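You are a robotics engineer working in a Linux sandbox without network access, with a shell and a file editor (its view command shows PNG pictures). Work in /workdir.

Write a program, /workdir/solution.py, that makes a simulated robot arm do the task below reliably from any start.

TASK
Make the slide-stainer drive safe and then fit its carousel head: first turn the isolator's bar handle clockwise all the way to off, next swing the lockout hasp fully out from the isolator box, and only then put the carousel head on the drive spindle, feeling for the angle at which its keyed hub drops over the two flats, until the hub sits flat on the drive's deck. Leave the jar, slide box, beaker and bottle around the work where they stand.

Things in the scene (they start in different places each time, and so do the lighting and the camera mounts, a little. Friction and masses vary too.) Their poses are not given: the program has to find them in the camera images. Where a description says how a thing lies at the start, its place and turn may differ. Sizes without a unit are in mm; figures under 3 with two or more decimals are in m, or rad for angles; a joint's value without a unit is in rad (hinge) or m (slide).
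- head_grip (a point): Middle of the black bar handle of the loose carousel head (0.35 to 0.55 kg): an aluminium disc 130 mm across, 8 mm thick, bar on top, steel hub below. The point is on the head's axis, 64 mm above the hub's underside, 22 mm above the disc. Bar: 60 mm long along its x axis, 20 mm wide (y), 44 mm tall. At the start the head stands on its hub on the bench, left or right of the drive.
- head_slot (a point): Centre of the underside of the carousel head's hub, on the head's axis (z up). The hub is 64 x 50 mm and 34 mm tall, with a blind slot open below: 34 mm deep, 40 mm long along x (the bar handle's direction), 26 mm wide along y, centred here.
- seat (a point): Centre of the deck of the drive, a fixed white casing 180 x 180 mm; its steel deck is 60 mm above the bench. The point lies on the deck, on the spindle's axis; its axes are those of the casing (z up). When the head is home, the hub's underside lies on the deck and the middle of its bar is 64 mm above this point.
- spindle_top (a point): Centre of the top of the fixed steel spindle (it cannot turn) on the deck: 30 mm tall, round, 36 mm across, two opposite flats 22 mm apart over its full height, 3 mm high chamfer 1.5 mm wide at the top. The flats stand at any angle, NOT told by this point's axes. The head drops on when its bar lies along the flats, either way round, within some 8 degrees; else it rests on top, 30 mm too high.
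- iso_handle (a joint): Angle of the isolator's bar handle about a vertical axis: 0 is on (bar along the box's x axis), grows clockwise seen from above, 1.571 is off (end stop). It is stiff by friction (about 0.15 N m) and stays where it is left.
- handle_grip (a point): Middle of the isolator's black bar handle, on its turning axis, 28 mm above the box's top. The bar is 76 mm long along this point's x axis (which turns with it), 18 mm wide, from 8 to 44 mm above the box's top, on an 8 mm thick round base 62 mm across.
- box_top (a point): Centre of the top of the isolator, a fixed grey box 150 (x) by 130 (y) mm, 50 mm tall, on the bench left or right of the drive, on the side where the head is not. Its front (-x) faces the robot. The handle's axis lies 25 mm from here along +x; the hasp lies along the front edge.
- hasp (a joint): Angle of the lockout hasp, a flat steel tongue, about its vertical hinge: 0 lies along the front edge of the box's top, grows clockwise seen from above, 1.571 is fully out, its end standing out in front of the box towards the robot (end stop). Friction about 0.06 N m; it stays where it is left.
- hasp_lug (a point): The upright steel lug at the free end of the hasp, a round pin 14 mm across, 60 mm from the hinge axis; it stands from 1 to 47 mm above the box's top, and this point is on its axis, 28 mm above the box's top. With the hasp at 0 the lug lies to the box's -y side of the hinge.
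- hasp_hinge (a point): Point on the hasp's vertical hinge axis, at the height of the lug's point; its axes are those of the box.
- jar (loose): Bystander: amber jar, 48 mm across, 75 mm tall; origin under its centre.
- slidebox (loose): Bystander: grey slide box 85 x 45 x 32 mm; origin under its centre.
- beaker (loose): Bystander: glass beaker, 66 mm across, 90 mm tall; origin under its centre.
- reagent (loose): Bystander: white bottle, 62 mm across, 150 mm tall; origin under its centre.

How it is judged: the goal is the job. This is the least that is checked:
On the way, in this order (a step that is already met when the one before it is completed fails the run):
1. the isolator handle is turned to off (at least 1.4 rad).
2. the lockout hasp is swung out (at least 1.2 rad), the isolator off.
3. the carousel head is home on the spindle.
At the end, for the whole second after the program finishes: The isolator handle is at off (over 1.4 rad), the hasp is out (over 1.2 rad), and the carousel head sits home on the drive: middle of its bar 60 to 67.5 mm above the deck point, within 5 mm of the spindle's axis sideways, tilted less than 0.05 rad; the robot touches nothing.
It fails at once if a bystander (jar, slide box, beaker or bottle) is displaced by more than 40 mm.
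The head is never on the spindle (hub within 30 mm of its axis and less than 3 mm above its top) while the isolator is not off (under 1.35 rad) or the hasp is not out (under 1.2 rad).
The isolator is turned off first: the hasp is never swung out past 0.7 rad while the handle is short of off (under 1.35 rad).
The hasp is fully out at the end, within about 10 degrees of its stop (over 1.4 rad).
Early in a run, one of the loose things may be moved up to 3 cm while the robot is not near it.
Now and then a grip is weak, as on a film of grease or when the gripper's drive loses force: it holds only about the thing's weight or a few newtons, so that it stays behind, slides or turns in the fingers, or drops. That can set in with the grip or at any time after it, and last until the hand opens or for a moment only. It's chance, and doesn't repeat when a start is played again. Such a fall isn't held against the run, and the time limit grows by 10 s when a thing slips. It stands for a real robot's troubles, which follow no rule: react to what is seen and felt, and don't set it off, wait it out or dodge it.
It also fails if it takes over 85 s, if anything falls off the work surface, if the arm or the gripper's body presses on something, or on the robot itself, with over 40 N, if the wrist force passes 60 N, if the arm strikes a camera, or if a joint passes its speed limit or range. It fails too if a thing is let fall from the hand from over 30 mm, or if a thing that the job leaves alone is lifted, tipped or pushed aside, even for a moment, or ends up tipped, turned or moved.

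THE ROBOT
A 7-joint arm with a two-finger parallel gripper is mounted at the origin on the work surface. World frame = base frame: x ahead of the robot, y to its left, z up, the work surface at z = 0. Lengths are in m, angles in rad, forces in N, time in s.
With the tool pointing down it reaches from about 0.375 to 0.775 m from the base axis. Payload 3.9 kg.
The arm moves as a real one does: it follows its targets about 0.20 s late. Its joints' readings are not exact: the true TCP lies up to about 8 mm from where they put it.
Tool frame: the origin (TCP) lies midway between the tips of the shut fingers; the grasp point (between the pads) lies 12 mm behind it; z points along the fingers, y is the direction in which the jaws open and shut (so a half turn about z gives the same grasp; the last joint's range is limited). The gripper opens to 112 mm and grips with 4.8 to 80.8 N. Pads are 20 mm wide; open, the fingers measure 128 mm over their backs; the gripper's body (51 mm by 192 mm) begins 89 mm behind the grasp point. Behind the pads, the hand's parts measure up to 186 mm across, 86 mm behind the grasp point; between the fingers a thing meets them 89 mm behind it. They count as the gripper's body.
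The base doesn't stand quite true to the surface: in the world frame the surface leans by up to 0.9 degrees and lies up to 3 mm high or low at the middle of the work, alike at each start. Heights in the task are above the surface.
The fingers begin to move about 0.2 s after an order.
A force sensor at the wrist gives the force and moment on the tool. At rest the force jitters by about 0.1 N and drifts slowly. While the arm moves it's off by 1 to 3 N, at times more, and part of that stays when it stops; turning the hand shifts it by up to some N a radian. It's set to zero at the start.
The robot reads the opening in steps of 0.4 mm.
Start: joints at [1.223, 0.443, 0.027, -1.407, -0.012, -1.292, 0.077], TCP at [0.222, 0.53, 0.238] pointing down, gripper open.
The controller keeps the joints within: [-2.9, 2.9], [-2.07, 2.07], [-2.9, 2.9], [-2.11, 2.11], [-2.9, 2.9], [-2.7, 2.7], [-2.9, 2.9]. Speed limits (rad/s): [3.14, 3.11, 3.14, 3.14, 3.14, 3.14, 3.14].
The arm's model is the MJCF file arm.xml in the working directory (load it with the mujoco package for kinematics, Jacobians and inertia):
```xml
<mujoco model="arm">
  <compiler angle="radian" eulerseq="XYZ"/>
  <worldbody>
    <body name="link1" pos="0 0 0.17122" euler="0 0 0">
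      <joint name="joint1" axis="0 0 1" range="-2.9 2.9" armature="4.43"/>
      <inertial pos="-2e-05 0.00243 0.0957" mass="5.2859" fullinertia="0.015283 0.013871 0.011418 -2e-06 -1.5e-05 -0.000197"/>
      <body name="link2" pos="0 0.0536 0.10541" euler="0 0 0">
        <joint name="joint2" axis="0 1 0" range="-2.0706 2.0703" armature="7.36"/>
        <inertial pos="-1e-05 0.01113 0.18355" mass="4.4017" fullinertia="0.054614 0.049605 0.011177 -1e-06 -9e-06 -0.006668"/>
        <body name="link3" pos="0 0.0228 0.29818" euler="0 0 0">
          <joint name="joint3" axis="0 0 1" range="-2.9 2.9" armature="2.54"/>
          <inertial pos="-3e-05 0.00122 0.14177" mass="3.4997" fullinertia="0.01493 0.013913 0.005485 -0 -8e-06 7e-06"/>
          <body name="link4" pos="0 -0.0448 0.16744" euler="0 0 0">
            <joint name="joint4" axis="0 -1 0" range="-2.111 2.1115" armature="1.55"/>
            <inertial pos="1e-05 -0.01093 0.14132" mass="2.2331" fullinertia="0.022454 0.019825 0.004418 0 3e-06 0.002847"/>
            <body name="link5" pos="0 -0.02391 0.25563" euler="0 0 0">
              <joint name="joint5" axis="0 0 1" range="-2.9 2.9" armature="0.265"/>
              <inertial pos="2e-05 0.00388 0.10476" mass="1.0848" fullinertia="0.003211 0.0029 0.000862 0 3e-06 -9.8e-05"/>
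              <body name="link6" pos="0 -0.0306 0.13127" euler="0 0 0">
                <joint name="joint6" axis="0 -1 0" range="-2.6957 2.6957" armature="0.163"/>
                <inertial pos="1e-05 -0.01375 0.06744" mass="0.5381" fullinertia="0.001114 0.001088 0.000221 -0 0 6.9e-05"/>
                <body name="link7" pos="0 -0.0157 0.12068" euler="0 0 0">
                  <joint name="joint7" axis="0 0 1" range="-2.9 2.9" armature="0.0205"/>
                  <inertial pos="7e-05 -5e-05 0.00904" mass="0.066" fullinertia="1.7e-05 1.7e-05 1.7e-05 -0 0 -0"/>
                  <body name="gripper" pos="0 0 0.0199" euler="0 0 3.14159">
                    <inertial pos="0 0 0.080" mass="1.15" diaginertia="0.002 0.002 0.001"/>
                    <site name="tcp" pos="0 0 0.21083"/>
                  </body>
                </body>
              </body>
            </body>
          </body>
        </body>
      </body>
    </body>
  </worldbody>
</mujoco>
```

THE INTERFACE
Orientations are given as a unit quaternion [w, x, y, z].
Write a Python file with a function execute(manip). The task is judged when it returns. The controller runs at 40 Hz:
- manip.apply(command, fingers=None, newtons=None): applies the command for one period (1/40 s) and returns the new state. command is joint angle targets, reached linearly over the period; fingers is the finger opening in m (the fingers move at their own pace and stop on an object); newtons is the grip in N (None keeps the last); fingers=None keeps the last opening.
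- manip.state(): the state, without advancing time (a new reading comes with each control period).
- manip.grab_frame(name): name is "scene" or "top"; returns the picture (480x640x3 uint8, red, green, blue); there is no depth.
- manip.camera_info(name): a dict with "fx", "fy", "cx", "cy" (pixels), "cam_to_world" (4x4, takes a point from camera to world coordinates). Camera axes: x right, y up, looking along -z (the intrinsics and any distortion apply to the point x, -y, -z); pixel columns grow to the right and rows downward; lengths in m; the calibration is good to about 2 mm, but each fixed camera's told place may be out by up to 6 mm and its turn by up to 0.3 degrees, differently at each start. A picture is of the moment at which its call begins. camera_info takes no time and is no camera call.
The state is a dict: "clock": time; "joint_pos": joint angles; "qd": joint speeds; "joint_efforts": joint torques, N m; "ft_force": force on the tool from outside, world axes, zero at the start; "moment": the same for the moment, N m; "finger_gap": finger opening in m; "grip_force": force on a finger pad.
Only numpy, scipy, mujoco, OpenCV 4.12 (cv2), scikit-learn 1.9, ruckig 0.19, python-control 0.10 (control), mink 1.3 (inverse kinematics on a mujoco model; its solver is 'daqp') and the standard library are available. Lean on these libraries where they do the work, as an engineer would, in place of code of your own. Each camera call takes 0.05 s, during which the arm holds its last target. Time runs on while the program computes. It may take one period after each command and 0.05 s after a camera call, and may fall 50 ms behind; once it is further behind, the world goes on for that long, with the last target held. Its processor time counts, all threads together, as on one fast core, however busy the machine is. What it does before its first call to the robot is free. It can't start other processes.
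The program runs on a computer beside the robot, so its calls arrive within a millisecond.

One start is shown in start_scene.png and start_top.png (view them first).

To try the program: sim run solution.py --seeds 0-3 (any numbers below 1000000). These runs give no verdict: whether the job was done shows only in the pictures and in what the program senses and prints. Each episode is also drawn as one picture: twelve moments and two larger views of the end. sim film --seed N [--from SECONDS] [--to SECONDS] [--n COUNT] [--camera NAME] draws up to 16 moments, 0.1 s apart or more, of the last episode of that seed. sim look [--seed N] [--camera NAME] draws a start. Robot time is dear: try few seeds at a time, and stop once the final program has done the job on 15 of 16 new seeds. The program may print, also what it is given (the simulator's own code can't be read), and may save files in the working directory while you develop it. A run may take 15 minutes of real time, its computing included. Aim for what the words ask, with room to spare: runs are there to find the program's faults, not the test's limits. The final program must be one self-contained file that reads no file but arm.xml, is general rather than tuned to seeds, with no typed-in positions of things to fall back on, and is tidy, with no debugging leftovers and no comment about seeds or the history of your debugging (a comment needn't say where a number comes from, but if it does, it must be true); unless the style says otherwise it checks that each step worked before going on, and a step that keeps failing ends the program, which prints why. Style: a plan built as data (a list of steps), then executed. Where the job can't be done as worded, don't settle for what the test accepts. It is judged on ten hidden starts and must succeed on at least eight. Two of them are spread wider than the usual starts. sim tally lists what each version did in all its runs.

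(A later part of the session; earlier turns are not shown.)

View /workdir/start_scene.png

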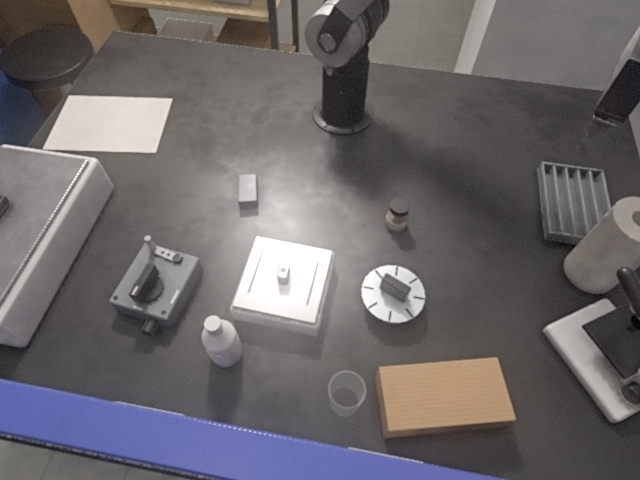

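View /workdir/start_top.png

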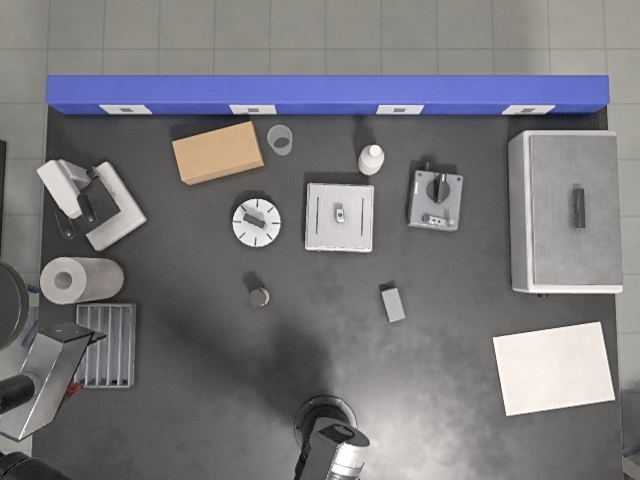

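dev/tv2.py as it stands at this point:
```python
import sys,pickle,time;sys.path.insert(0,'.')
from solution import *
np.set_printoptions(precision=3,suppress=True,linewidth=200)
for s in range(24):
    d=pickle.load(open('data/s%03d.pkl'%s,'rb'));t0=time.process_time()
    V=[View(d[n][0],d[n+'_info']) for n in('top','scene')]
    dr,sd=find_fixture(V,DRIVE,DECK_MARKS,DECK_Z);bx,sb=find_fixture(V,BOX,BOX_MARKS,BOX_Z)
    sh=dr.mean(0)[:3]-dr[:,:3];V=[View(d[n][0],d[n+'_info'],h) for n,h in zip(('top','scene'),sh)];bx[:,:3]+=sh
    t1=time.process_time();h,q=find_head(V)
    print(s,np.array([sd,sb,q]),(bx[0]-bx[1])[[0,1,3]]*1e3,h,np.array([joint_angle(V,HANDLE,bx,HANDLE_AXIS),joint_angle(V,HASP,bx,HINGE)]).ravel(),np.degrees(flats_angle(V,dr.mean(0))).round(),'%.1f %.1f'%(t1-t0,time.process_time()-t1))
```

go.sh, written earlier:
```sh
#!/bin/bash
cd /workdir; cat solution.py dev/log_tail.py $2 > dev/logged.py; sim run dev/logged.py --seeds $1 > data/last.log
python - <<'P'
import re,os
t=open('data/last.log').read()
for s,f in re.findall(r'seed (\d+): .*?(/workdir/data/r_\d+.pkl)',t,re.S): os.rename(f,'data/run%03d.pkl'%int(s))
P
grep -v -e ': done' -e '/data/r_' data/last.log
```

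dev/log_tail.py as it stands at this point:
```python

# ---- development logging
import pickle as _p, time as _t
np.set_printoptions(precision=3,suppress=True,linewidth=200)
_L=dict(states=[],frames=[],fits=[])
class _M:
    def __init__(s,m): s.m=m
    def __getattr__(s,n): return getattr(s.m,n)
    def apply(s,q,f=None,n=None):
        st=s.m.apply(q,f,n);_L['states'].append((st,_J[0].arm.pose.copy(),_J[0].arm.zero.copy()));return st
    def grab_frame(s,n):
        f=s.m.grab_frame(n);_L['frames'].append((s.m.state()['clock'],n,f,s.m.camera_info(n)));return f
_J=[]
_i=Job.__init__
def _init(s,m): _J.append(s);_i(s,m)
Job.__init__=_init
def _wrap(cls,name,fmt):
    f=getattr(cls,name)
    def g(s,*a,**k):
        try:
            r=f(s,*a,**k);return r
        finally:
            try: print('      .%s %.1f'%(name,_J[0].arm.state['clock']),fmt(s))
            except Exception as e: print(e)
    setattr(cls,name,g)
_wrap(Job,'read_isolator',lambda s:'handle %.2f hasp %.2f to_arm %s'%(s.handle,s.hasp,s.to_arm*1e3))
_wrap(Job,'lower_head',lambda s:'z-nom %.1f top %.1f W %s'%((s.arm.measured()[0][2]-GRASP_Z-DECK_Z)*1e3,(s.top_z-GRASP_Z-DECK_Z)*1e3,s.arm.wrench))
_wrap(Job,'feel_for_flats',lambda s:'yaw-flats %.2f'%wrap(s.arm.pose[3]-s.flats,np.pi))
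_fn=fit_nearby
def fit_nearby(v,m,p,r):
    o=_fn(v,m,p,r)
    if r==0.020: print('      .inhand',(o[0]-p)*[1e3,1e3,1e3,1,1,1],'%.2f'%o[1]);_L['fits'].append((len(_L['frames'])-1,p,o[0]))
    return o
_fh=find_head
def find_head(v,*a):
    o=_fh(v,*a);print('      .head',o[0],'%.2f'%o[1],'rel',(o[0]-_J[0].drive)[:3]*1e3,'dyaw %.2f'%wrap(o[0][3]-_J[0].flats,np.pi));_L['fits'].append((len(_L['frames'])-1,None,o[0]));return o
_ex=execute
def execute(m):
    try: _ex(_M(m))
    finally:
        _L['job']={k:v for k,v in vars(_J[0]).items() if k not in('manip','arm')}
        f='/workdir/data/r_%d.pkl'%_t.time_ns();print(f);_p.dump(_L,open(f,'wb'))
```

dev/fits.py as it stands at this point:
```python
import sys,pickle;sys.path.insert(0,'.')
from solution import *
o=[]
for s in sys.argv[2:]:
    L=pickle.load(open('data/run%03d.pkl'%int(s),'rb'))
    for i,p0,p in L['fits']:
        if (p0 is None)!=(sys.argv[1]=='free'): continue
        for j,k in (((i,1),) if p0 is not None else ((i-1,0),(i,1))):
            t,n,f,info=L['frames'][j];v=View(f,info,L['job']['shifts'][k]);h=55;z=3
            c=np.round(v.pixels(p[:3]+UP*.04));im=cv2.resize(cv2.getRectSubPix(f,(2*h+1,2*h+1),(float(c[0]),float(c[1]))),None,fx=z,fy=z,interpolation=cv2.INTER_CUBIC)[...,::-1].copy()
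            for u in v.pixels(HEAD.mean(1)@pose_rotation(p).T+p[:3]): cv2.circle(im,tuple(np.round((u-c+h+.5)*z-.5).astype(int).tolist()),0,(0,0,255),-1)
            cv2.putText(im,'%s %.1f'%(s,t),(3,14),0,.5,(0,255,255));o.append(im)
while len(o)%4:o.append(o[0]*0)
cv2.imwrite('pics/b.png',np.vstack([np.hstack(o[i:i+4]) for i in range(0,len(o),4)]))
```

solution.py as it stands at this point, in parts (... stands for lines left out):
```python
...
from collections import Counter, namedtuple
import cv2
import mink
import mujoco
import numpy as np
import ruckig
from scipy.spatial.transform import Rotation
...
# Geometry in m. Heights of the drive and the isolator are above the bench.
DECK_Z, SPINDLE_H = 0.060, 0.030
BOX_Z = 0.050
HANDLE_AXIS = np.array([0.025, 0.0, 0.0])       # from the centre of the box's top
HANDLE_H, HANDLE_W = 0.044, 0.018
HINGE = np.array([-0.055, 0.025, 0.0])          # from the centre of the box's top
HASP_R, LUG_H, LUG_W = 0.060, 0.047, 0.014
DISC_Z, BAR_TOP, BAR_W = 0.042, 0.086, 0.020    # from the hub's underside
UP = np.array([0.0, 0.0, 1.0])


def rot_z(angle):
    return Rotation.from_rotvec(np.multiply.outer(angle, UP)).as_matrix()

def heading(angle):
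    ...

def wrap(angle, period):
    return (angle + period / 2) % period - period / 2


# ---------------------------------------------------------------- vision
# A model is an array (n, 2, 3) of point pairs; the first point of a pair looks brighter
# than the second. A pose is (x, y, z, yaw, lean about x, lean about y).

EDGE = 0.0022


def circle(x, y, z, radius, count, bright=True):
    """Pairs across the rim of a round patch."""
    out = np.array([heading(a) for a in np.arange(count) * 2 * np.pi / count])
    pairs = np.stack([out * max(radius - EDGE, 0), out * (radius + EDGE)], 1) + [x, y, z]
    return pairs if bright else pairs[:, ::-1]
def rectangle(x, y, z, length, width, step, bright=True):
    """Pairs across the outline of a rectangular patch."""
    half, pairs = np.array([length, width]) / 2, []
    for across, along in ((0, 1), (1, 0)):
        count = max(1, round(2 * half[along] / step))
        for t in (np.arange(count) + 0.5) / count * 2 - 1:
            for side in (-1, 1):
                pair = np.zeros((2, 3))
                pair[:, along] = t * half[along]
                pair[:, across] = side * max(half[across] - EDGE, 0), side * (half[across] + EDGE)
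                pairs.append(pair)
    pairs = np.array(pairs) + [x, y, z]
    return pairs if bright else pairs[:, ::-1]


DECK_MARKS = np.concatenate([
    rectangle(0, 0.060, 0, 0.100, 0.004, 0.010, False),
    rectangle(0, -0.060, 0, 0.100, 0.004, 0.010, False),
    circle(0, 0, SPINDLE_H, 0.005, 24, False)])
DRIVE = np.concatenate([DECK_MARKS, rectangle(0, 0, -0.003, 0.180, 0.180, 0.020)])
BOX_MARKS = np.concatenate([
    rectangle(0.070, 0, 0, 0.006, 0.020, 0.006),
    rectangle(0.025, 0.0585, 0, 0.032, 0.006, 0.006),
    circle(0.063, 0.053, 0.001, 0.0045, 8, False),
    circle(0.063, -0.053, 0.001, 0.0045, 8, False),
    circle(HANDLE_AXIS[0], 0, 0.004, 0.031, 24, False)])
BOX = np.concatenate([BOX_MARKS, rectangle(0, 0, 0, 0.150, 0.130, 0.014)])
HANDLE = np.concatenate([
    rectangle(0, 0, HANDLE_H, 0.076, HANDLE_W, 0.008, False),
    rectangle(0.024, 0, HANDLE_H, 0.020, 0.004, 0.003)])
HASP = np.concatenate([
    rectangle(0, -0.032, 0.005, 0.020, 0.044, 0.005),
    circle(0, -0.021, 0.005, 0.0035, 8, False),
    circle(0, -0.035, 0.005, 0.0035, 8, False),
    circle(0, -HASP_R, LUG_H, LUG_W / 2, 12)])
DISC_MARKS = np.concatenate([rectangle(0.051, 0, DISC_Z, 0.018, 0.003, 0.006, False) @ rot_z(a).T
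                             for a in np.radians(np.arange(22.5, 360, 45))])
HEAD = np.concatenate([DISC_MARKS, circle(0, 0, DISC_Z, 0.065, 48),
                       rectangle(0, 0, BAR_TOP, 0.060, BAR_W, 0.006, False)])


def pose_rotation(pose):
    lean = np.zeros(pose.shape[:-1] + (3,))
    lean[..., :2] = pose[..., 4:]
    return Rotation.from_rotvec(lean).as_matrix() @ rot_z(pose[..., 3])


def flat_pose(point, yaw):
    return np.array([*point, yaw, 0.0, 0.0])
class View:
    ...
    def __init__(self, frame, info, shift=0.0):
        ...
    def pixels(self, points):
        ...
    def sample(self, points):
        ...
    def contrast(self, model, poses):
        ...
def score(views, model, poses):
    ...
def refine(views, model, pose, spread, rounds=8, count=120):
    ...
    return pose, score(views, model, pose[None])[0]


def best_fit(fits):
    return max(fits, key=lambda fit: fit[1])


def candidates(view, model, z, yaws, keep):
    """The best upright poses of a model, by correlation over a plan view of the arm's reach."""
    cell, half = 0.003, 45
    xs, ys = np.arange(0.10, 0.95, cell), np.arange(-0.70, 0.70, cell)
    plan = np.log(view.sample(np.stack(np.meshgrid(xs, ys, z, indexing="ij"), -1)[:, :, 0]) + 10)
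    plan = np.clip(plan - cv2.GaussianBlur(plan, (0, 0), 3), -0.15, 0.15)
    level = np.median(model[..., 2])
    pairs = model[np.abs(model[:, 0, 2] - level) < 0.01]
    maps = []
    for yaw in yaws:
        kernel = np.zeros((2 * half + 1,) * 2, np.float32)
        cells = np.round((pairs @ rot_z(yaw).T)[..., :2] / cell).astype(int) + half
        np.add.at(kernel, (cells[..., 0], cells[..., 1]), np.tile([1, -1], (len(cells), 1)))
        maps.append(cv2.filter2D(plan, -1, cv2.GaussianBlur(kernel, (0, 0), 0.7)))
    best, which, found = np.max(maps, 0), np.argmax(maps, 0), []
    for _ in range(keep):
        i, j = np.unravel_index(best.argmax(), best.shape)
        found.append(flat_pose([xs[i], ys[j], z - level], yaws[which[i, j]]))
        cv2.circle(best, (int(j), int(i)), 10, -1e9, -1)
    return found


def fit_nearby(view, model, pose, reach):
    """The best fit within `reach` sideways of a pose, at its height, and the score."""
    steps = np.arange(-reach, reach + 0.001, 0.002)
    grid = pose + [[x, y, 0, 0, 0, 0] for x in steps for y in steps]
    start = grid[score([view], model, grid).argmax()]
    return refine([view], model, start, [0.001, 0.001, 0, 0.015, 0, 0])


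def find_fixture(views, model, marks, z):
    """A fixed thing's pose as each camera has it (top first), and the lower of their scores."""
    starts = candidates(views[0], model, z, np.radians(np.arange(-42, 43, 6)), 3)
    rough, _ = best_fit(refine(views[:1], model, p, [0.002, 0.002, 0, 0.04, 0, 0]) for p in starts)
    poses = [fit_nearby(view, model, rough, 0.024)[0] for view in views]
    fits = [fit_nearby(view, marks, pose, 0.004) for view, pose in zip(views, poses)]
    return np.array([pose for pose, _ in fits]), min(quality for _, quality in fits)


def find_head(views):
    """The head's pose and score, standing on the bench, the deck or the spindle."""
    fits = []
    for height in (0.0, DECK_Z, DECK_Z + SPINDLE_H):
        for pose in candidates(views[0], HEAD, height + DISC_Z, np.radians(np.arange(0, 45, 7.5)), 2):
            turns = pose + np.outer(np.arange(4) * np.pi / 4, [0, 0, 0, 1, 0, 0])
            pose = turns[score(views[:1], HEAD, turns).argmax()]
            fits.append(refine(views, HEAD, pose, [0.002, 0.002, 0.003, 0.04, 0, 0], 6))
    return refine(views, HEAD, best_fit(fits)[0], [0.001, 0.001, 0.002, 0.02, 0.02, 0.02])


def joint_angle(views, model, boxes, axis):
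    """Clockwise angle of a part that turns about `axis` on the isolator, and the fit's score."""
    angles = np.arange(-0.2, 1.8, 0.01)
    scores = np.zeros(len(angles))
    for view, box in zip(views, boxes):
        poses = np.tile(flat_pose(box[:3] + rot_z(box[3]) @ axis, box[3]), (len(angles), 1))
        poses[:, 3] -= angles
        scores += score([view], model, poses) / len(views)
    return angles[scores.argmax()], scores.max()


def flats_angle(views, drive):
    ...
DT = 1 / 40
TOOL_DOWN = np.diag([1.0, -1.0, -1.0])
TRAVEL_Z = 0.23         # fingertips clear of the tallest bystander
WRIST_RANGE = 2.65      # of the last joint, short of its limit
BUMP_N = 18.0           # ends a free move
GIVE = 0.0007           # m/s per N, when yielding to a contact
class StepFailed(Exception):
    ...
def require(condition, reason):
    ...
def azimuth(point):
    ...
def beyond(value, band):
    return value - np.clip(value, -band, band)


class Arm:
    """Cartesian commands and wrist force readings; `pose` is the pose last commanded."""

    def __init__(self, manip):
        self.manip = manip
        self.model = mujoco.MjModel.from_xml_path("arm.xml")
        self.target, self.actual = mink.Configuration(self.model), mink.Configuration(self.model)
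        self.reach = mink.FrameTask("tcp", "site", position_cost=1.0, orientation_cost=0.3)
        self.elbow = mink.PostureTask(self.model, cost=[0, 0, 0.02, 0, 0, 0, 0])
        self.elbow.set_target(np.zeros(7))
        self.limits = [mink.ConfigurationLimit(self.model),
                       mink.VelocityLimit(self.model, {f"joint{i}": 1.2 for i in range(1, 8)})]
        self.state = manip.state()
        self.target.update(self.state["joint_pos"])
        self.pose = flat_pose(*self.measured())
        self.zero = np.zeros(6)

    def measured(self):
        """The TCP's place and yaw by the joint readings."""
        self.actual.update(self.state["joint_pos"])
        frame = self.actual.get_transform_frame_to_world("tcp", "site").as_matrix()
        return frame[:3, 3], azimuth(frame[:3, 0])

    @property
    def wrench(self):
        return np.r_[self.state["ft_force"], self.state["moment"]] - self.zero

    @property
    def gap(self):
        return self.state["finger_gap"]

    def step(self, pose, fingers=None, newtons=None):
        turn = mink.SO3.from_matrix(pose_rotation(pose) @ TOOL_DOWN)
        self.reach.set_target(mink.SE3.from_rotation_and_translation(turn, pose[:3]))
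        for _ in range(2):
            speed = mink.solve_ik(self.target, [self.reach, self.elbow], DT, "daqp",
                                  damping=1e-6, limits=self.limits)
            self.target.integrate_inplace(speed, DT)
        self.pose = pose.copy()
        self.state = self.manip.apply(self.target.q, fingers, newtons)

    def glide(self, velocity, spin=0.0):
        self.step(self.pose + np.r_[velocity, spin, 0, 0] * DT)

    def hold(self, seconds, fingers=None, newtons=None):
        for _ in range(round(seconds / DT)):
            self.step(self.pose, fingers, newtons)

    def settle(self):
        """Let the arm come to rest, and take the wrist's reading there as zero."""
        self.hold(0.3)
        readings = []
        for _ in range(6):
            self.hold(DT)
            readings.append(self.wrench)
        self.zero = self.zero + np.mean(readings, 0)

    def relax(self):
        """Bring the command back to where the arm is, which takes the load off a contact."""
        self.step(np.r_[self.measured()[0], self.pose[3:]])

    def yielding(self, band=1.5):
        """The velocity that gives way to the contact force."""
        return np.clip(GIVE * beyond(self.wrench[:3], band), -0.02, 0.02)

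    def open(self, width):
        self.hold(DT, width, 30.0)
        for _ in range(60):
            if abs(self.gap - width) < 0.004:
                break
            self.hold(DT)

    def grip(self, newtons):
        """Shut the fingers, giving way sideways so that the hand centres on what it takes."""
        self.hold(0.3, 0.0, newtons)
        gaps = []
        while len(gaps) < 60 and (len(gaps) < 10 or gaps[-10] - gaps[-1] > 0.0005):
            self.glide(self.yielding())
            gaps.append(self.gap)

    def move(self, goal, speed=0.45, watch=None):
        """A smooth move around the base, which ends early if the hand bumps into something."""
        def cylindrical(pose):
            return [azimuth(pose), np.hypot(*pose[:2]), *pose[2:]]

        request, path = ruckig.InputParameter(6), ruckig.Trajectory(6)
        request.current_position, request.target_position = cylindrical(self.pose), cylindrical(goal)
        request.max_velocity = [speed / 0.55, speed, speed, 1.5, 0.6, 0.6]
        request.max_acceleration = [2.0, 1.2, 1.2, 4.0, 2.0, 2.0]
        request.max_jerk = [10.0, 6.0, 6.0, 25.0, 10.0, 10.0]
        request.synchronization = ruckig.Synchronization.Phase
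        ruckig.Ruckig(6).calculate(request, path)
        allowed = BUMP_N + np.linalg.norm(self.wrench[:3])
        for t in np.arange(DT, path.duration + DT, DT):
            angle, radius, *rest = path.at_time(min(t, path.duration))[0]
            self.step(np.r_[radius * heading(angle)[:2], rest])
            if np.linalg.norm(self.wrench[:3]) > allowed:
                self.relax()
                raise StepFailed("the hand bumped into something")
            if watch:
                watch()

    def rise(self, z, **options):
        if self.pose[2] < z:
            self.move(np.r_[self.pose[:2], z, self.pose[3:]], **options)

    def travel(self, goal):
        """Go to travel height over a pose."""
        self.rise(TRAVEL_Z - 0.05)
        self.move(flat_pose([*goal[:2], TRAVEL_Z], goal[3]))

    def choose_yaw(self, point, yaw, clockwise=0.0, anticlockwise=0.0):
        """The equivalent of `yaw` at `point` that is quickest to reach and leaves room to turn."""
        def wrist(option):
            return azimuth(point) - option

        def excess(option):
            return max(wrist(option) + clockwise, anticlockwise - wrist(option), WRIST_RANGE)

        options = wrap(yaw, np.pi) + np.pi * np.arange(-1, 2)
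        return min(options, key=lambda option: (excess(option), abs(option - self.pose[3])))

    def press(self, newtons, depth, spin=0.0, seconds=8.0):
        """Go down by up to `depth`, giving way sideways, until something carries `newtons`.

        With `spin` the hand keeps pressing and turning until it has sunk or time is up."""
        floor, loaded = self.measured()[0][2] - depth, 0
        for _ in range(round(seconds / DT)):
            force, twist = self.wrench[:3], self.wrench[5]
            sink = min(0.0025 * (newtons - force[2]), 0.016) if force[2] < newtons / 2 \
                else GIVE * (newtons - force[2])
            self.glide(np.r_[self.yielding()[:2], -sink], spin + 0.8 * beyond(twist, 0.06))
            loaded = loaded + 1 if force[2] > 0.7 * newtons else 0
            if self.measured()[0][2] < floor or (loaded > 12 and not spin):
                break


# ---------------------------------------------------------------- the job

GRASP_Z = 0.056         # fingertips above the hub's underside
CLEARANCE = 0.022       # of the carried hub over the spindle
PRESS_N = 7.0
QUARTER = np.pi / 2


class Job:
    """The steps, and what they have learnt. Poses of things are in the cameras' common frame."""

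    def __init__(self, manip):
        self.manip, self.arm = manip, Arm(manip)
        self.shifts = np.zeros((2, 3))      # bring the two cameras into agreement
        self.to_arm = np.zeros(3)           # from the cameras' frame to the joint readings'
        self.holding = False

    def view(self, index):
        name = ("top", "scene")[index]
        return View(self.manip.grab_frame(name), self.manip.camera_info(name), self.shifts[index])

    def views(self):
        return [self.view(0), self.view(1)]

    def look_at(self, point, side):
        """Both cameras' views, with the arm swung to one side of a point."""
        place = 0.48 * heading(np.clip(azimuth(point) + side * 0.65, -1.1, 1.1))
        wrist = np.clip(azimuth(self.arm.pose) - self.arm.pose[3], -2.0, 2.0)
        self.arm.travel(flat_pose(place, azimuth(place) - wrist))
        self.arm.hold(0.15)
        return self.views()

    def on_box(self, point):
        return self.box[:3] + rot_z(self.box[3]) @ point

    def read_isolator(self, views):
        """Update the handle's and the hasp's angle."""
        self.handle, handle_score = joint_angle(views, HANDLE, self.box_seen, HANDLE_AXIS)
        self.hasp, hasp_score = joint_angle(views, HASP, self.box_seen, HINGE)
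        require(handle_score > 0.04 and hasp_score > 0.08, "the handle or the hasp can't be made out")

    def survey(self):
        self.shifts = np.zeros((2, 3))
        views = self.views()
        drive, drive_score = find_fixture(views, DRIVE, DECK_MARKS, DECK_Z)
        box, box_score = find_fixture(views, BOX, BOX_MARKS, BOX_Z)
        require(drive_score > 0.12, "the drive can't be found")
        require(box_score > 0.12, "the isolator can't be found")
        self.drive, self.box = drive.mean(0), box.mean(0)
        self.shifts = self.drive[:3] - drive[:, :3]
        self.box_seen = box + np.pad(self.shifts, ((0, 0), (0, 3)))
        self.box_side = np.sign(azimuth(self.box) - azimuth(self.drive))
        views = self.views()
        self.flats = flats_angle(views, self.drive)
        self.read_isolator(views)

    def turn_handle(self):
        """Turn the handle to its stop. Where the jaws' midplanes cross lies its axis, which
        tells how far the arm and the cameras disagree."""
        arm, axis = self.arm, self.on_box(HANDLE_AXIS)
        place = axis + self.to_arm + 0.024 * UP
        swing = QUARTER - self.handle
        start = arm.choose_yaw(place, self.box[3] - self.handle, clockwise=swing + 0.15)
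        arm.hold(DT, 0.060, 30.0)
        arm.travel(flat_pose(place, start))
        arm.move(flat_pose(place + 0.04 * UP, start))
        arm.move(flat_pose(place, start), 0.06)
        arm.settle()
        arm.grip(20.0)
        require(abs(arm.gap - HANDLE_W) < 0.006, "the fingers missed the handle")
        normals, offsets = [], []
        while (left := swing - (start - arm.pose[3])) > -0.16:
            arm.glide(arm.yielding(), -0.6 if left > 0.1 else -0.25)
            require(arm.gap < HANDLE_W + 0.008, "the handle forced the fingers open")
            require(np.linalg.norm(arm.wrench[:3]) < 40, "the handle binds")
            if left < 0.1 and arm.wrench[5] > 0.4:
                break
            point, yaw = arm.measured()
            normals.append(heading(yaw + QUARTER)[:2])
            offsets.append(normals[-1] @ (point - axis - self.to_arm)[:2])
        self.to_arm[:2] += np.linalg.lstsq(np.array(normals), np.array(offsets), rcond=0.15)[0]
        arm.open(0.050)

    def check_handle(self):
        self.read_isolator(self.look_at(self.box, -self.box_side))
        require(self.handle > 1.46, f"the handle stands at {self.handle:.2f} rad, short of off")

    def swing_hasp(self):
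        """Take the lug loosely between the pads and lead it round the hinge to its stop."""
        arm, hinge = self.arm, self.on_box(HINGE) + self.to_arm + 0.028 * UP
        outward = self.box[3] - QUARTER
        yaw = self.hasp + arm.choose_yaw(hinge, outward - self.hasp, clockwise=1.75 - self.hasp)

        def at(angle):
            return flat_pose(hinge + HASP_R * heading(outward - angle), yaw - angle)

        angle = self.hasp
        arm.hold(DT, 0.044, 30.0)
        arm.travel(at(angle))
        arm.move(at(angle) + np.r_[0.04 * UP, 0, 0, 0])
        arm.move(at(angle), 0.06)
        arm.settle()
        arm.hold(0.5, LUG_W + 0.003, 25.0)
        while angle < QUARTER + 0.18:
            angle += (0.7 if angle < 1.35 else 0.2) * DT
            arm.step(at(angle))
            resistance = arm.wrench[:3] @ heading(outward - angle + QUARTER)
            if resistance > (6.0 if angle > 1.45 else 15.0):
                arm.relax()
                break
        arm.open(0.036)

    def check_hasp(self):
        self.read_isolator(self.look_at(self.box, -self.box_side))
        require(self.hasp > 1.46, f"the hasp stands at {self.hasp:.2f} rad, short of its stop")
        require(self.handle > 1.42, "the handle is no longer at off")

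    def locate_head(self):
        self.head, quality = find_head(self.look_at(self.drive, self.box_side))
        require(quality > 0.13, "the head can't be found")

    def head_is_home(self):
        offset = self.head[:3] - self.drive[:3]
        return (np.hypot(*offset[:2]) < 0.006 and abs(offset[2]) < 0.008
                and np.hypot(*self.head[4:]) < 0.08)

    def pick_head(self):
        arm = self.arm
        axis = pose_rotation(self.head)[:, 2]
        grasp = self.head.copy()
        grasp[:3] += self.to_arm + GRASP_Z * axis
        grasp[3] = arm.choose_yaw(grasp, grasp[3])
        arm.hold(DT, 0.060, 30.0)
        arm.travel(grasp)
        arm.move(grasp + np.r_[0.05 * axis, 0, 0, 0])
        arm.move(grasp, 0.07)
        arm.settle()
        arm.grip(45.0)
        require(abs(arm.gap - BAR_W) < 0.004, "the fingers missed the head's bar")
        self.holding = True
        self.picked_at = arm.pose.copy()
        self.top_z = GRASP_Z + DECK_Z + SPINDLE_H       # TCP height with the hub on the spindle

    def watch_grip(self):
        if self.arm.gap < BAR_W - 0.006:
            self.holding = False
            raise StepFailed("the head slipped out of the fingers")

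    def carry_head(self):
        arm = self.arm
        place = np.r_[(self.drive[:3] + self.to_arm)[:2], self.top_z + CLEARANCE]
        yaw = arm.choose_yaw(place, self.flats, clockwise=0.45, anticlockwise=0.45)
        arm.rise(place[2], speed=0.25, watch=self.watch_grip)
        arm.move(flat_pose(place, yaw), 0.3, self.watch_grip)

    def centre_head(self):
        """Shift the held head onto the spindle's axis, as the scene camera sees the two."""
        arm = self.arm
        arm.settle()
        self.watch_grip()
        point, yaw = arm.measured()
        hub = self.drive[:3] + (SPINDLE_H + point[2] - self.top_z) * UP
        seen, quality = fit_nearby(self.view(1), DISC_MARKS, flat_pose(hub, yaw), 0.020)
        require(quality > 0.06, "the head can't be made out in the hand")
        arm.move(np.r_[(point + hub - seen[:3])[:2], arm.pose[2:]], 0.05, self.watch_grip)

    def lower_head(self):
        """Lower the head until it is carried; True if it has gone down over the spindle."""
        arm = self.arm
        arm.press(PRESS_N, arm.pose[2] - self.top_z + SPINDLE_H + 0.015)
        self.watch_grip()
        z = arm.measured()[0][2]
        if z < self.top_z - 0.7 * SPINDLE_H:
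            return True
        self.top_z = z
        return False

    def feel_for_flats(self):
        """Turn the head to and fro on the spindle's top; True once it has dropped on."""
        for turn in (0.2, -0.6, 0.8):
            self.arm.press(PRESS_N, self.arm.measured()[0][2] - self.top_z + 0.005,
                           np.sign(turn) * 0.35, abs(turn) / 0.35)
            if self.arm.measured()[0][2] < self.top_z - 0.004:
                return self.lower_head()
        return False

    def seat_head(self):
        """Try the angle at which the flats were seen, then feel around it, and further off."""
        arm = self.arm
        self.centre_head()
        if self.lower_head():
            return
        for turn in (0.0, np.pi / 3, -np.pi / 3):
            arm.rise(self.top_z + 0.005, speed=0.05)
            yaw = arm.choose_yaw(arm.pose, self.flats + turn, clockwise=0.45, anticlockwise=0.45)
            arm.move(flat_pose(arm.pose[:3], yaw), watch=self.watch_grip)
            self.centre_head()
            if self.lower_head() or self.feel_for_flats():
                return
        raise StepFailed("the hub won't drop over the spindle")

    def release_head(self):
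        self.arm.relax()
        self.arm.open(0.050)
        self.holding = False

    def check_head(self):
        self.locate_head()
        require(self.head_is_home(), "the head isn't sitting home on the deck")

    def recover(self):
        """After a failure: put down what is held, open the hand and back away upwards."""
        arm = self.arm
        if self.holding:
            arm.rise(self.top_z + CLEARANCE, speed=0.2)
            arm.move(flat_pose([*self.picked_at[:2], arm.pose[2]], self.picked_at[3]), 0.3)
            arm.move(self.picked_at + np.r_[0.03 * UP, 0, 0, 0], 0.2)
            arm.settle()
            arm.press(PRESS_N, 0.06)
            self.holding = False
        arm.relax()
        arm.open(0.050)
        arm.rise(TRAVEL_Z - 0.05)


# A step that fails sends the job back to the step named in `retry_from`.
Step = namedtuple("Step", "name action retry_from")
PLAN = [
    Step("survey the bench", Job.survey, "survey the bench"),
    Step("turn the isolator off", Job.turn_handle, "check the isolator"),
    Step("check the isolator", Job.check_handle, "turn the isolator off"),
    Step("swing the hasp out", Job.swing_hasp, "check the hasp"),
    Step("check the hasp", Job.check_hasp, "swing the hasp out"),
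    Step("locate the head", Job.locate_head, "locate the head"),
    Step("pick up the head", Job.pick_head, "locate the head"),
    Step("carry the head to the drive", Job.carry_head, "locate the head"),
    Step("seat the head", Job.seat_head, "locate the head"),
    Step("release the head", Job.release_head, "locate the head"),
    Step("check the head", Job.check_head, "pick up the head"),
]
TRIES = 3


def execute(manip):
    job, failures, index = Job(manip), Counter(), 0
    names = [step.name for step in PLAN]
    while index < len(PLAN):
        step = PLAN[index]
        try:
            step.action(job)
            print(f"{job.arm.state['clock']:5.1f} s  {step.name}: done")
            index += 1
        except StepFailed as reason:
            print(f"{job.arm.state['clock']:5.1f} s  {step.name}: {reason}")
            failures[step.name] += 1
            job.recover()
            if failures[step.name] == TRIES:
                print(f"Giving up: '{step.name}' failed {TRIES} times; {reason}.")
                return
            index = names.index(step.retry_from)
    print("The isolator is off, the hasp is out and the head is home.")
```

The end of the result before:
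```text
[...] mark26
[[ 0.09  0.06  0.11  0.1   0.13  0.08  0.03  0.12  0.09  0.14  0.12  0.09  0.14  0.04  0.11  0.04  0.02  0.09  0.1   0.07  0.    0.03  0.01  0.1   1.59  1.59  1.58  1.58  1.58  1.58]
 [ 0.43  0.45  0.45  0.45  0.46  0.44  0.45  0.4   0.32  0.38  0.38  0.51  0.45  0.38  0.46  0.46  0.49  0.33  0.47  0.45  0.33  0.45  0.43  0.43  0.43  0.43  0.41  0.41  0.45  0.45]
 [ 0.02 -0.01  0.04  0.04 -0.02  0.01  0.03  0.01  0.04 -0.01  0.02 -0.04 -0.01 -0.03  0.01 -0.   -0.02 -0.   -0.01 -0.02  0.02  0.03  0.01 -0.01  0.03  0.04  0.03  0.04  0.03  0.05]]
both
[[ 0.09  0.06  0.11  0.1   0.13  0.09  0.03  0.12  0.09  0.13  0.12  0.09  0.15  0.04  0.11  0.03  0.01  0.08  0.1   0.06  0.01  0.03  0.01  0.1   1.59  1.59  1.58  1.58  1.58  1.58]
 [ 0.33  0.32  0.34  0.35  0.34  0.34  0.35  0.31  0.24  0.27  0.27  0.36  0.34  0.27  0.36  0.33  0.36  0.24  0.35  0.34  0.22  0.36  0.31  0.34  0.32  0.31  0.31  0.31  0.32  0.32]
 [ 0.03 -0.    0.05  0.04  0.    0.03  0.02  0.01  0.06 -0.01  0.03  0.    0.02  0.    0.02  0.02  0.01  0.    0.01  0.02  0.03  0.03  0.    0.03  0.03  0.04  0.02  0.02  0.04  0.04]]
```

```bash
cd /workdir; python - <<'E'
s=open('solution.py').read()
def rep(a,b):
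    global s
    assert s.count(a)==1,a
    s=s.replace(a,b)
def between(a,b,new):
    global s
    i=s.index(a);j=s.index(b,i);s=s[:i]+new+s[j:]
rep("DISC_Z, BAR_TOP, BAR_W = 0.042, 0.086, 0.020    # from the hub's underside","DISC_Z = 0.042                                  # the disc's top above the hub's underside\nBAR_H, BAR_W = 0.044, 0.020")
rep("# than the second. A pose is (x, y, z, yaw, lean about x, lean about y).","# than the second. A pose is (x, y, z, yaw, lean about x, lean about y). The models' origins\n# are the centres of the deck, of the box's top and of the disc's top.")
between("HANDLE = np.conc","HASP = np","HANDLE = rectangle(0.026, 0, HANDLE_H, 0.022, 0.004, 0.002)     # its white pointer\n")
between("DISC_MARKS =","\n\ndef pose_rotation",'''RIM = circle(0, 0, 0, 0.065, 48)
SLITS = np.concatenate([rectangle(0.051, 0, 0, 0.018, 0.003, 0.006, False) @ rot_z(a).T
                        for a in np.radians(np.arange(22.5, 360, 45))])
DISC = np.concatenate([RIM, SLITS])
HEAD = np.concatenate([DISC, rectangle(0, 0, BAR_H, 0.060, BAR_W, 0.006, False)])
''')
between("def candidates(","def fit_nearby",'''def candidates(view, model, z, turns, keep):
    """The best poses of a flat model at height z, by correlation over a plan view of the bench.

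    `turns` lists the (yaw, lean, lean) to try."""
    cell, half = 0.003, 45
    xs, ys = np.arange(0.15, 0.90, cell), np.arange(-0.65, 0.65, cell)
    plan = np.log(view.sample(np.stack(np.meshgrid(xs, ys, z, indexing="ij"), -1)[:, :, 0]) + 10)
    plan = np.clip(plan - cv2.GaussianBlur(plan, (0, 0), 3), -0.15, 0.15)
    maps = []
    for turn in turns:
        points = model @ pose_rotation(np.r_[0, 0, 0, turn]).T
        cells = np.round(points[..., :2] / cell).astype(int) + half
        kernel = np.zeros((2 * half + 1,) * 2, np.float32)
        np.add.at(kernel, (cells[..., 0], cells[..., 1]), np.tile([1, -1], (len(cells), 1)))
        maps.append(cv2.filter2D(plan, -1, cv2.GaussianBlur(kernel, (0, 0), 0.7)))
    best, which, found = np.max(maps, 0), np.argmax(maps, 0), []
    for _ in range(keep):
        i, j = np.unravel_index(best.argmax(), best.shape)
        found.append(np.r_[xs[i], ys[j], z, turns[which[i, j]]])
        cv2.circle(best, (int(j), int(i)), 10, -1e9, -1)
    return found


def best_of(views, model, poses):
    poses = np.array(poses)
    return poses[score(views, model, poses).argmax()]


''')
rep('''    start = grid[score([view], model, grid).argmax()]
    return refine([view], model, start, [0.001''','''    return refine([view], model, best_of([view], model, grid), [0.001''')
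rep("candidates(views[0], model, z, np.radians(np.arange(-42, 43, 6)), 3)","candidates(views[0], model, z, [(yaw, 0, 0) for yaw in np.arange(-0.7, 0.71, 0.1)], 3)")
between("def find_head(","def joint_angle",'''def find_upright_head(views):
    """The head's pose and score, if it stands on the bench, the deck or the spindle."""
    fits, turns = [], [(yaw, 0, 0) for yaw in np.radians(np.arange(0, 45, 7.5))]
    for height in (0.0, DECK_Z, DECK_Z + SPINDLE_H):
        for pose in candidates(views[0], DISC, height + DISC_Z, turns, 2):
            pose = best_of(views, HEAD, [pose + [0, 0, 0, k * np.pi / 4, 0, 0] for k in range(4)])
            fits.append(refine(views, HEAD, pose, [0.002, 0.002, 0.003, 0.04, 0, 0], 6))
    return refine(views, HEAD, best_fit(fits)[0], [0.001, 0.001, 0.002, 0.02, 0.02, 0.02])


def find_tipped_head(views):
    """The same for a head that leans: its rim in the top view, then depth and lean from both."""
    leans = np.array([lean * heading(way)[:2] for lean in np.arange(0.15, 1.0, 0.15)
                      for way in np.arange(0, 2 * np.pi, np.pi / 8)])
    turns = [(0, *lean * heading(way)[:2]) for lean in (0.35, 0.6, 0.8)
             for way in np.arange(0, np.pi, np.pi / 6)]
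    fits = []
    for pose in candidates(views[0], RIM, DECK_Z, turns, 5):
        ray = (views[0].origin - pose[:3]) / (views[0].origin[2] - pose[2])
        pose = best_of(views, RIM, [[*pose[:3] + rise * ray, 0, *lean]
                                    for rise in np.arange(-0.03, 0.075, 0.005) for lean in leans])
        pose, _ = refine(views, RIM, pose, [0.002, 0.002, 0.003, 0, 0.08, 0.08])
        pose = best_of(views, HEAD, [pose + [0, 0, 0, yaw, 0, 0] for yaw in np.arange(0, np.pi, 0.04)])
        fits.append(refine(views, HEAD, pose, [0.001, 0.001, 0.002, 0.03, 0.04, 0.04]))
    return best_fit(fits)


def find_head(views):
    upright = find_upright_head(views)
    return upright if upright[1] > CLEAR_FIT else best_fit([upright, find_tipped_head(views)])


''')
rep("EDGE = 0.0022\n","EDGE = 0.0022           # from an edge to each point of its pair\nFAIR_FIT, CLEAR_FIT = 0.12, 0.27        # scores\n")
between("    def grip(self","    def move(",'''    def grip(self, width, newtons):
        """Shut the fingers softly, give way until the hand is centred, then grip firmly."""
        self.hold(0.3, 0.0, 6.0)
        for _ in range(round(3.0 / DT)):
            self.glide(self.yielding())
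            if self.gap < width + 0.002 and np.hypot(*self.wrench[:2]) < 4.0:
                break
        self.hold(0.4, 0.0, newtons)

''')
rep('''    def open(self, width):
        self.hold(DT, width, 30.0)''','''    def open(self, width):
        self.hold(DT, width)''')
rep("arm.grip(20.0)","arm.grip(HANDLE_W, 20.0)")
rep("GRASP_Z = 0.056         # fingertips above the hub's underside","GRASP_Z = 0.015         # fingertips above the disc\nHAND_LEAN = 0.5         # the most the hand leans to take a tipped head")
rep('''        self.handle, handle_score = joint_angle(views, HANDLE, self.box_seen, HANDLE_AXIS)
        self.hasp, hasp_score = joint_angle(views, HASP, self.box_seen, HINGE)
        require(handle_score > 0.04 and hasp_score > 0.08, "the handle or the hasp can't be made out")''','''        self.handle, handle_score = joint_angle(views, HANDLE, self.box_seen, HANDLE_AXIS)
        self.hasp, hasp_score = joint_angle(views, HASP, self.box_seen, HINGE)
        require(min(handle_score, hasp_score) > FAIR_FIT, "the handle or the hasp can't be made out")

    def view_isolator(self):
        self.read_isolator(self.look_at(self.box, -self.box_side))''')
rep("drive_score > 0.12","drive_score > FAIR_FIT");rep("box_score > 0.12","box_score > FAIR_FIT")
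rep('''        self.read_isolator(self.look_at(self.box, -self.box_side))
        require(self.handle > 1.46''','''        require(self.handle > 1.46''')
rep('''        self.read_isolator(self.look_at(self.box, -self.box_side))
        require(self.hasp > 1.46''','''        require(self.hasp > 1.46''')
rep('''        require(self.handle > 1.42, "the handle is no longer at off")
''','')
between("    def locate_head","    def watch_grip",'''    def view_head(self):
        self.head, quality = find_head(self.look_at(self.drive, self.box_side))
        require(quality > FAIR_FIT, "the head can't be found")

    def pick_head(self):
        arm, lean = self.arm, np.hypot(*self.head[4:])
        require(lean < 1.1, "the head lies on its side")
        grasp = self.head.copy()
        grasp[:3] += self.to_arm + GRASP_Z * pose_rotation(self.head)[:, 2]
        grasp[4:] *= 0.0 if lean < 0.08 else min(1.0, HAND_LEAN / lean)
        grasp[3] = arm.choose_yaw(grasp, grasp[3], lean, lean)
        if self.stand is None:
            self.stand = grasp
        arm.hold(DT, 0.060, 30.0)
        arm.reach_down(grasp)
        arm.grip(BAR_W, 45.0)
        require(abs(arm.gap - BAR_W) < 0.004, "the fingers missed the head's bar")
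        self.holding = True
        self.top_z = GRASP_Z + DISC_Z + DECK_Z + SPINDLE_H      # of the TCP, hub on the spindle's top

''')
rep("        self.holding = False\n\n    def view(","        self.stand = None                   # the hand's pose where the head first stood\n        self.holding = False\n\n    def view(")
rep('''        arm.travel(flat_pose(place, start))
        arm.move(flat_pose(place + 0.04 * UP, start))
        arm.move(flat_pose(place, start), 0.06)
        arm.settle()
''','''        arm.reach_down(flat_pose(place, start))
''')
rep('''        arm.travel(at(angle))
        arm.move(at(angle) + np.r_[0.04 * UP, 0, 0, 0])
        arm.move(at(angle), 0.06)
        arm.settle()
''','''        arm.reach_down(at(angle))
''')
rep('''    def choose_yaw(''','''    def reach_down(self, goal):
        """Travel to a pose and come in along the fingers, the last part slowly."""
        self.travel(goal)
        self.move(goal + np.r_[0.05 * pose_rotation(goal)[:, 2], 0, 0, 0])
        self.move(goal, 0.06)
        self.settle()

    def choose_yaw(''')
between("        hub = self.drive[:3] +","    def lower_head",'''        wanted = self.drive[:3] + (SPINDLE_H + DISC_Z + point[2] - self.top_z) * UP
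        view = self.view(1)
        seen, _ = fit_nearby(view, DISC, flat_pose(wanted, yaw), 0.020)
        leaning, quality = refine([view], DISC, seen, [0.001, 0.001, 0, 0.02, 0.06, 0.06], 12)
        require(quality > FAIR_FIT / 2, "the head can't be made out in the hand")
        require(np.hypot(*leaning[4:]) < 0.1, "the head hangs askew in the fingers")
        arm.move(np.r_[(point + wanted - seen[:3])[:2], arm.pose[2:]], 0.05, self.watch_grip)

''')
between("    def check_head(","# A step that fails",'''    def check_head(self):
        offset = self.head[:3] - self.drive[:3] - DISC_Z * UP
        require(np.hypot(*offset[:2]) < 0.006 and abs(offset[2]) < 0.007
                and np.hypot(*self.head[4:]) < 0.06, "the head isn't sitting home on the deck")

    def put_back(self):
        """Stand the held head on the bench where it was first found."""
        arm = self.arm
        yaw = arm.choose_yaw(self.stand, self.stand[3])
        arm.rise(self.top_z + CLEARANCE, speed=0.2)
        arm.move(flat_pose([*self.stand[:2], arm.pose[2]], yaw), 0.3)
        arm.move(flat_pose(self.stand[:3] + 0.03 * UP, yaw), 0.2)
        arm.settle()
        arm.press(PRESS_N, 0.05)

    def recover(self):
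        """After a failure: put down what is held, open the hand and back away upwards."""
        if self.holding:
            self.put_back()
        self.let_go()
        self.arm.rise(TRAVEL_Z - 0.05)


''')
rep("def release_head(self)","def let_go(self)")
between("PLAN = [","def execute",'''PLAN = [
    Step("survey the bench", Job.survey, "survey the bench"),
    Step("turn the isolator off", Job.turn_handle, "look at the handle"),
    Step("look at the handle", Job.view_isolator, "look at the handle"),
    Step("check the handle", Job.check_handle, "turn the isolator off"),
    Step("swing the hasp out", Job.swing_hasp, "look at the hasp"),
    Step("look at the hasp", Job.view_isolator, "look at the hasp"),
    Step("check the handle again", Job.check_handle, "turn the isolator off"),
    Step("check the hasp", Job.check_hasp, "swing the hasp out"),
    Step("find the head", Job.view_head, "find the head"),
    Step("pick up the head", Job.pick_head, "look at the head"),
    Step("carry the head to the drive", Job.carry_head, "look at the head"),
    Step("seat the head", Job.seat_head, "look at the head"),
    Step("let go of the head", Job.let_go, "look at the head"),
    Step("look at the head", Job.view_head, "look at the head"),
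    Step("check the head", Job.check_head, "pick up the head"),
]
TRIES = 4


''')
between("            failures[step.name] += 1","            index = names",'''            failures[step.name] += 1
            try:
                job.recover()
            except StepFailed as obstacle:
                print(f"Giving up: can't back away after '{step.name}'; {obstacle}.")
                return
            if failures[step.name] == TRIES:
                print(f"Giving up: '{step.name}' failed {TRIES} times; {reason}.")
                return
''')
open('solution.py','w').write(s)
t=open('dev/log_tail.py').read()
t=t.replace("-GRASP_Z-DECK_Z","-GRASP_Z-DECK_Z-DISC_Z").replace("(o[0]-_J[0].drive)[:3]*1e3","((o[0]-_J[0].drive)[:3]-DISC_Z*UP)*1e3")
t=t.replace("_fh=find_head","""_rf=refine
def refine(v,m,p,s,*a):
    o=_rf(v,m,p,s,*a)
    if a==(12,): print('      .lean',o[0][4:],'%.2f'%o[1])
    return o
_fh=find_head""")
open('dev/log_tail.py','w').write(t)
E
sed -i 's/p\[:3\]+UP\*.04/p[:3]/' dev/fits.py
python dev/tv2.py | cut -c1-150; dev/go.sh 4,11,18,5 || true
```

```text
0 [0.303 0.258 0.285] [-1.3    0.581 -1.786] [0.443 0.427 0.042 1.027 0.032 0.037] [0.09  0.412 0.07  0.337] 29.0 1.4 0.9
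1 [0.345 0.255 0.373] [0.696 1.194 2.238] [ 0.441 -0.22   0.037  1.063 -0.015  0.009] [0.07  0.434 0.03  0.319] 172.0 1.4 0.9
2 [0.344 0.272 0.364] [ 0.564 -3.14   6.944] [ 0.429  0.221  0.04   1.581  0.018 -0.001] [0.11  0.431 0.07  0.308] 87.0 1.3 1.0
3 [0.375 0.302 0.38 ] [  0.517  -0.431 -10.134] [ 0.534  0.29   0.042  2.297  0.021 -0.009] [0.1   0.43  0.14  0.288] 121.0 1.4 0.8
4 [0.244 0.317 0.384] [  1.474  -2.399 -11.734] [ 0.64  -0.211  0.039  2.207 -0.017  0.015] [0.13  0.444 0.03  0.351] 109.0 1.1 0.8
5 [0.35  0.309 0.292] [ -3.394   1.355 -15.005] [0.388 0.451 0.042 1.828 0.034 0.016] [0.08  0.425 0.14  0.324] 178.0 1.2 0.8
6 [0.364 0.31  0.382] [-1.112 -0.054 -6.688] [0.491 0.362 0.041 0.606 0.028 0.013] [0.02  0.433 0.17  0.35 ] 146.0 1.3 0.9
7 [0.367 0.307 0.381] [-0.866 -0.438  7.381] [ 0.52  -0.233  0.044  2.564 -0.007 -0.003] [0.12  0.395 0.12  0.366] 51.0 1.2 0.9
8 [0.377 0.201 0.405] [ 0.756 -0.507 -6.291] [0.501 0.263 0.041 2.516 0.004 0.002] [0.08  0.296 0.12  0.273] 163.0 1.2 0.9
9 [0.362 0.307 0.382] [ 1.675  0.195 -4.908] [ 0.518 -0.287  0.037  1.25  -0.015  0.01 ] [0.14  0.374 0.1   0.349] 114.0 1.4 1.1
10 [0.3   0.217 0.369] [  0.412   0.502 -15.057] [ 0.515 -0.27   0.039  2.04  -0.018  0.004] [0.13  0.362 0.02  0.276] 51.0 1.4 0.9
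11 [0.308 0.337 0.343] [ 0.955  1.393 -2.256] [ 0.467 -0.216  0.04   0.726 -0.017  0.016] [0.09  0.494 0.16  0.379] 101.0 1.5 1.1
12 [0.362 0.32  0.371] [ 2.455  2.013 -5.887] [ 0.519 -0.316  0.042  2.436 -0.016 -0.003] [0.15  0.439 0.04  0.37 ] 104.0 1.3 0.9
13 [0.344 0.251 0.368] [  0.684   1.815 -10.311] [ 0.571 -0.326  0.042  2.843 -0.012 -0.003] [0.05  0.371 0.07  0.357] 72.0 1.3 1.0
14 [0.336 0.347 0.368] [  0.902   1.303 -12.984] [ 0.67  -0.217  0.046  2.91  -0.023 -0.009] [0.11  0.443 0.17  0.316] 49.0 1.3 0.9
15 [0.382 0.293 0.306] [-0.709  1.628 -1.926] [ 0.609 -0.309  0.042  1.04  -0.021 -0.014] [0.04  0.449 0.1   0.353] 138.0 1.2 0.9
16 [0.392 0.37  0.363] [ 0.954  2.447 -3.643] [ 0.409 -0.19   0.038  3.04  -0.026  0.012] [0.02  0.476 0.06  0.322] 60.0 1.3 0.9
17 [0.34  0.248 0.383] [  0.556   1.473 -20.143] [ 0.534 -0.275  0.039  0.011 -0.022  0.008] [0.09  0.318 0.    0.308] 17.0 1.3 0.9
18 [0.301 0.33  0.334] [  0.061   1.39  -15.842] [ 0.467 -0.405  0.039  2.315 -0.007 -0.004] [0.1   0.455 0.11  0.334] 2.0 1.2 0.9
19 [0.358 0.332 0.37 ] [-0.699 -0.905 -5.367] [ 0.448 -0.255  0.042 -0.01  -0.032  0.014] [0.07  0.434 0.12  0.329] 174.0 1.2 0.8
20 [0.323 0.185 0.413] [  1.291  -1.969 -13.118] [ 0.509  0.203  0.041  2.328 -0.001  0.013] [0.    0.311 0.07  0.308] 86.0 1.4 0.9
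21 [0.345 0.327 0.372] [ -0.832  -0.315 -12.865] [ 0.61   0.217  0.044  1.327  0.017 -0.   ] [0.03  0.436 0.19  0.313] 102.0 1.4 0.9
22 [0.348 0.298 0.358] [ 1.068  1.657 -6.697] [ 0.531 -0.396  0.04   1.967 -0.018 -0.006] [0.01  0.42  0.05  0.375] 64.0 1.2 1.0
23 [0.355 0.324 0.365] [ 1.995  0.564 -1.09 ] [ 0.473 -0.417  0.037  2.371 -0.019  0.007] [0.11  0.419 0.11  0.33 ] 128.0 1.4 1.0
seed 4: ran (46.59 s, 0.89 s of it while the program computed)
  peaks (forces smoothed over 0.04 s; joint_speed as a share of its limit): {'wrist_N': 16.73, 'joint_speed': 0.39}
  printed:
          .read_isolator 0.0 handle 0.13 hasp 0.03 to_arm [0. 0. 0.]
          .read_isolator 13.7 handle 1.58 hasp 0.03 to_arm [1.542 7.24  0.   ]
          .read_isolator 25.8 handle 1.58 hasp 1.57 to_arm [1.542 7.24  0.   ]
          .head [ 0.658 -0.22   0.038  2.209 -0.023  0.012] 0.39 rel [ 125.943 -221.347  -63.561] dyaw 0.31
          .inhand [-5.899 -3.686 -0.    -0.012  0.     0.   ] 0.15
          .lean [0.009 0.001] 0.16
          .lower_head 38.1 z-nom 24.4 top 24.4 W [-2.699  2.04  19.928  0.524  1.105 -0.039]
          .inhand [ 1.519  0.474 -0.    -0.015  0.     0.   ] 0.14
          .lean [0.006 0.041] 0.15
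          .lower_head 42.0 z-nom -5.2 top 24.4 W [-1.786 -0.469 15.336  0.162  0.466  0.016]
          .head [ 0.533  0.     0.101  1.89  -0.008  0.032] 0.24 rel [ 0.996 -0.916 -0.785] dyaw -0.01
    The isolator is off, the hasp is out and the head is home.
seed 11: ran (44.7 s, 0.97 s of it while the program computed)
  peaks (forces smoothed over 0.04 s; joint_speed as a share of its limit): {'wrist_N': 16.03, 'joint_speed': 0.44}
  printed:
          .read_isolator 0.0 handle 0.09 hasp 0.16 to_arm [0. 0. 0.]
          .read_isolator 13.7 handle 1.58 hasp 0.17 to_arm [2.492 8.805 0.   ]
          .read_isolator 25.7 handle 1.58 hasp 1.58 to_arm [2.492 8.805 0.   ]
          .head [ 0.459 -0.19   0.041  0.722 -0.016  0.024] 0.35 rel [ -19.617 -227.203  -61.402] dyaw -1.04
          .inhand [-3.31   2.956  0.    -0.008  0.     0.   ] 0.17
          .lean [ 0.048 -0.009] 0.18
          .lower_head 40.0 z-nom -1.3 top 30.0 W [-2.701 -0.287 14.508 -0.045  0.417  0.007]
          .head [ 0.479  0.036  0.101  1.757 -0.012  0.028] 0.26 rel [ 1.025 -0.643 -0.51 ] dyaw -0.01
    The isolator is off, the hasp is out and the head is home.
seed 18: ran (43.65 s, 0.65 s of it while the program computed)
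  peaks (forces smoothed over 0.04 s; joint_speed as a share of its limit): {'wrist_N': 24.78, 'joint_speed': 0.4}
  printed:
          .read_isolator 0.0 handle 0.10 hasp 0.11 to_arm [0. 0. 0.]
          .read_isolator 12.3 handle 1.58 hasp 0.11 to_arm [-4.576  5.696  0.   ]
          .read_isolator 24.3 handle 1.57 hasp 1.57 to_arm [-4.576  5.696  0.   ]
          .head [ 0.471 -0.376  0.039  2.318 -0.004 -0.002] 0.35 rel [ -91.6   -362.968  -62.823] dyaw -0.88
          .inhand [ 5.838  2.799 -0.    -0.011  0.     0.   ] 0.29
          .lean [ 0.024 -0.021] 0.30
          .lower_head 39.3 z-nom -1.2 top 30.0 W [-3.904  2.41  18.629  0.286  0.652 -0.033]
          .head [ 0.563 -0.014  0.1    0.043 -0.008  0.008] 0.33 rel [ 1.214 -0.515 -1.508] dyaw -0.01
    The isolator is off, the hasp is out and the head is home.
seed 5: stopped at 85.00 s: out of time (85.0 s, 0.59 s of it while the program computed)
  peaks (forces smoothed over 0.04 s; joint_speed as a share of its limit): {'wrist_N': 31.82, 'joint_speed': 0.62}
  printed:
          .read_isolator 0.0 handle 0.08 hasp 0.14 to_arm [0. 0. 0.]
          .read_isolator 13.3 handle 1.58 hasp 0.14 to_arm [3.792 6.045 0.   ]
          .read_isolator 24.2 handle 1.58 hasp 1.59 to_arm [3.792 6.045 0.   ]
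          .head [0.362 0.463 0.041 1.827 0.029 0.018] 0.29 rel [-153.053  328.941  -60.584] dyaw -1.28
          .inhand [ 1.308  0.356 -0.     0.003  0.     0.   ] 0.26
          .lean [ 0.008 -0.008] 0.26
          .lower_head 36.9 z-nom 30.9 top 30.9 W [-3.586 -1.65  21.623 -0.559  1.014 -0.   ]
          .inhand [-2.198 -0.666  0.     0.002  0.     0.   ] 0.26
          .lean [0.008 0.058] 0.28
          .lower_head 39.0 z-nom 30.9 top 30.9 W [-4.937  0.378 22.369 -0.163  1.476 -0.035]
          .feel_for_flats 43.6 yaw-flats 0.39
          .inhand [ 0.644 -4.42   0.    -0.002  0.     0.   ] 0.20
          .lean [0.064 0.001] 0.22
          .lower_head 46.7 z-nom 30.6 top 30.6 W [-3.467  0.194 24.659 -0.177  1.004 -0.008]
          .feel_for_flats 51.2 yaw-flats 1.44
          .inhand [ 3.623  0.034  0.    -0.012  0.     0.   ] 0.24
          .lean [0.026 0.035] 0.24
          .lower_head 54.3 z-nom 30.1 top 30.1 W [-3.697 -1.035 22.365 -0.246  0.935  0.004]
          .feel_for_flats 58.9 yaw-flats -0.67
     58.9 s  seat the head: the hub won't drop over the spindle
          .head [0.373 0.458 0.041 1.814 0.032 0.016] 0.29 rel [-141.928  323.894  -60.935] dyaw -1.29
     68.4 s  check the head: the head isn't sitting home on the deck
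          .inhand [ 9.168 -0.116  0.    -0.014  0.     0.   ] 0.30
          .lean [-0.012  0.03 ] 0.31
          .lower_head 79.6 z-nom 30.6 top 30.6 W [-3.735 -1.345 21.347 -0.126  0.843  0.044]
          .inhand [-2.121 -1.196  0.    -0.015  0.     0.   ] 0.29
          .lean [0.008 0.032] 0.29
          .lower_head 81.7 z-nom 30.5 top 30.5 W [-5.195 -3.746 27.3   -0.636  1.313  0.056]
          .feel_for_flats 85.0 yaw-flats -0.03
seed 4 drawn, picture: /workdir/pics/film_34_4.png
seed 5 drawn, picture: /workdir/pics/film_34_5.png
seed 11 drawn, picture: /workdir/pics/film_34_11.png
seed 18 drawn, picture: /workdir/pics/film_34_18.png
4 run
```

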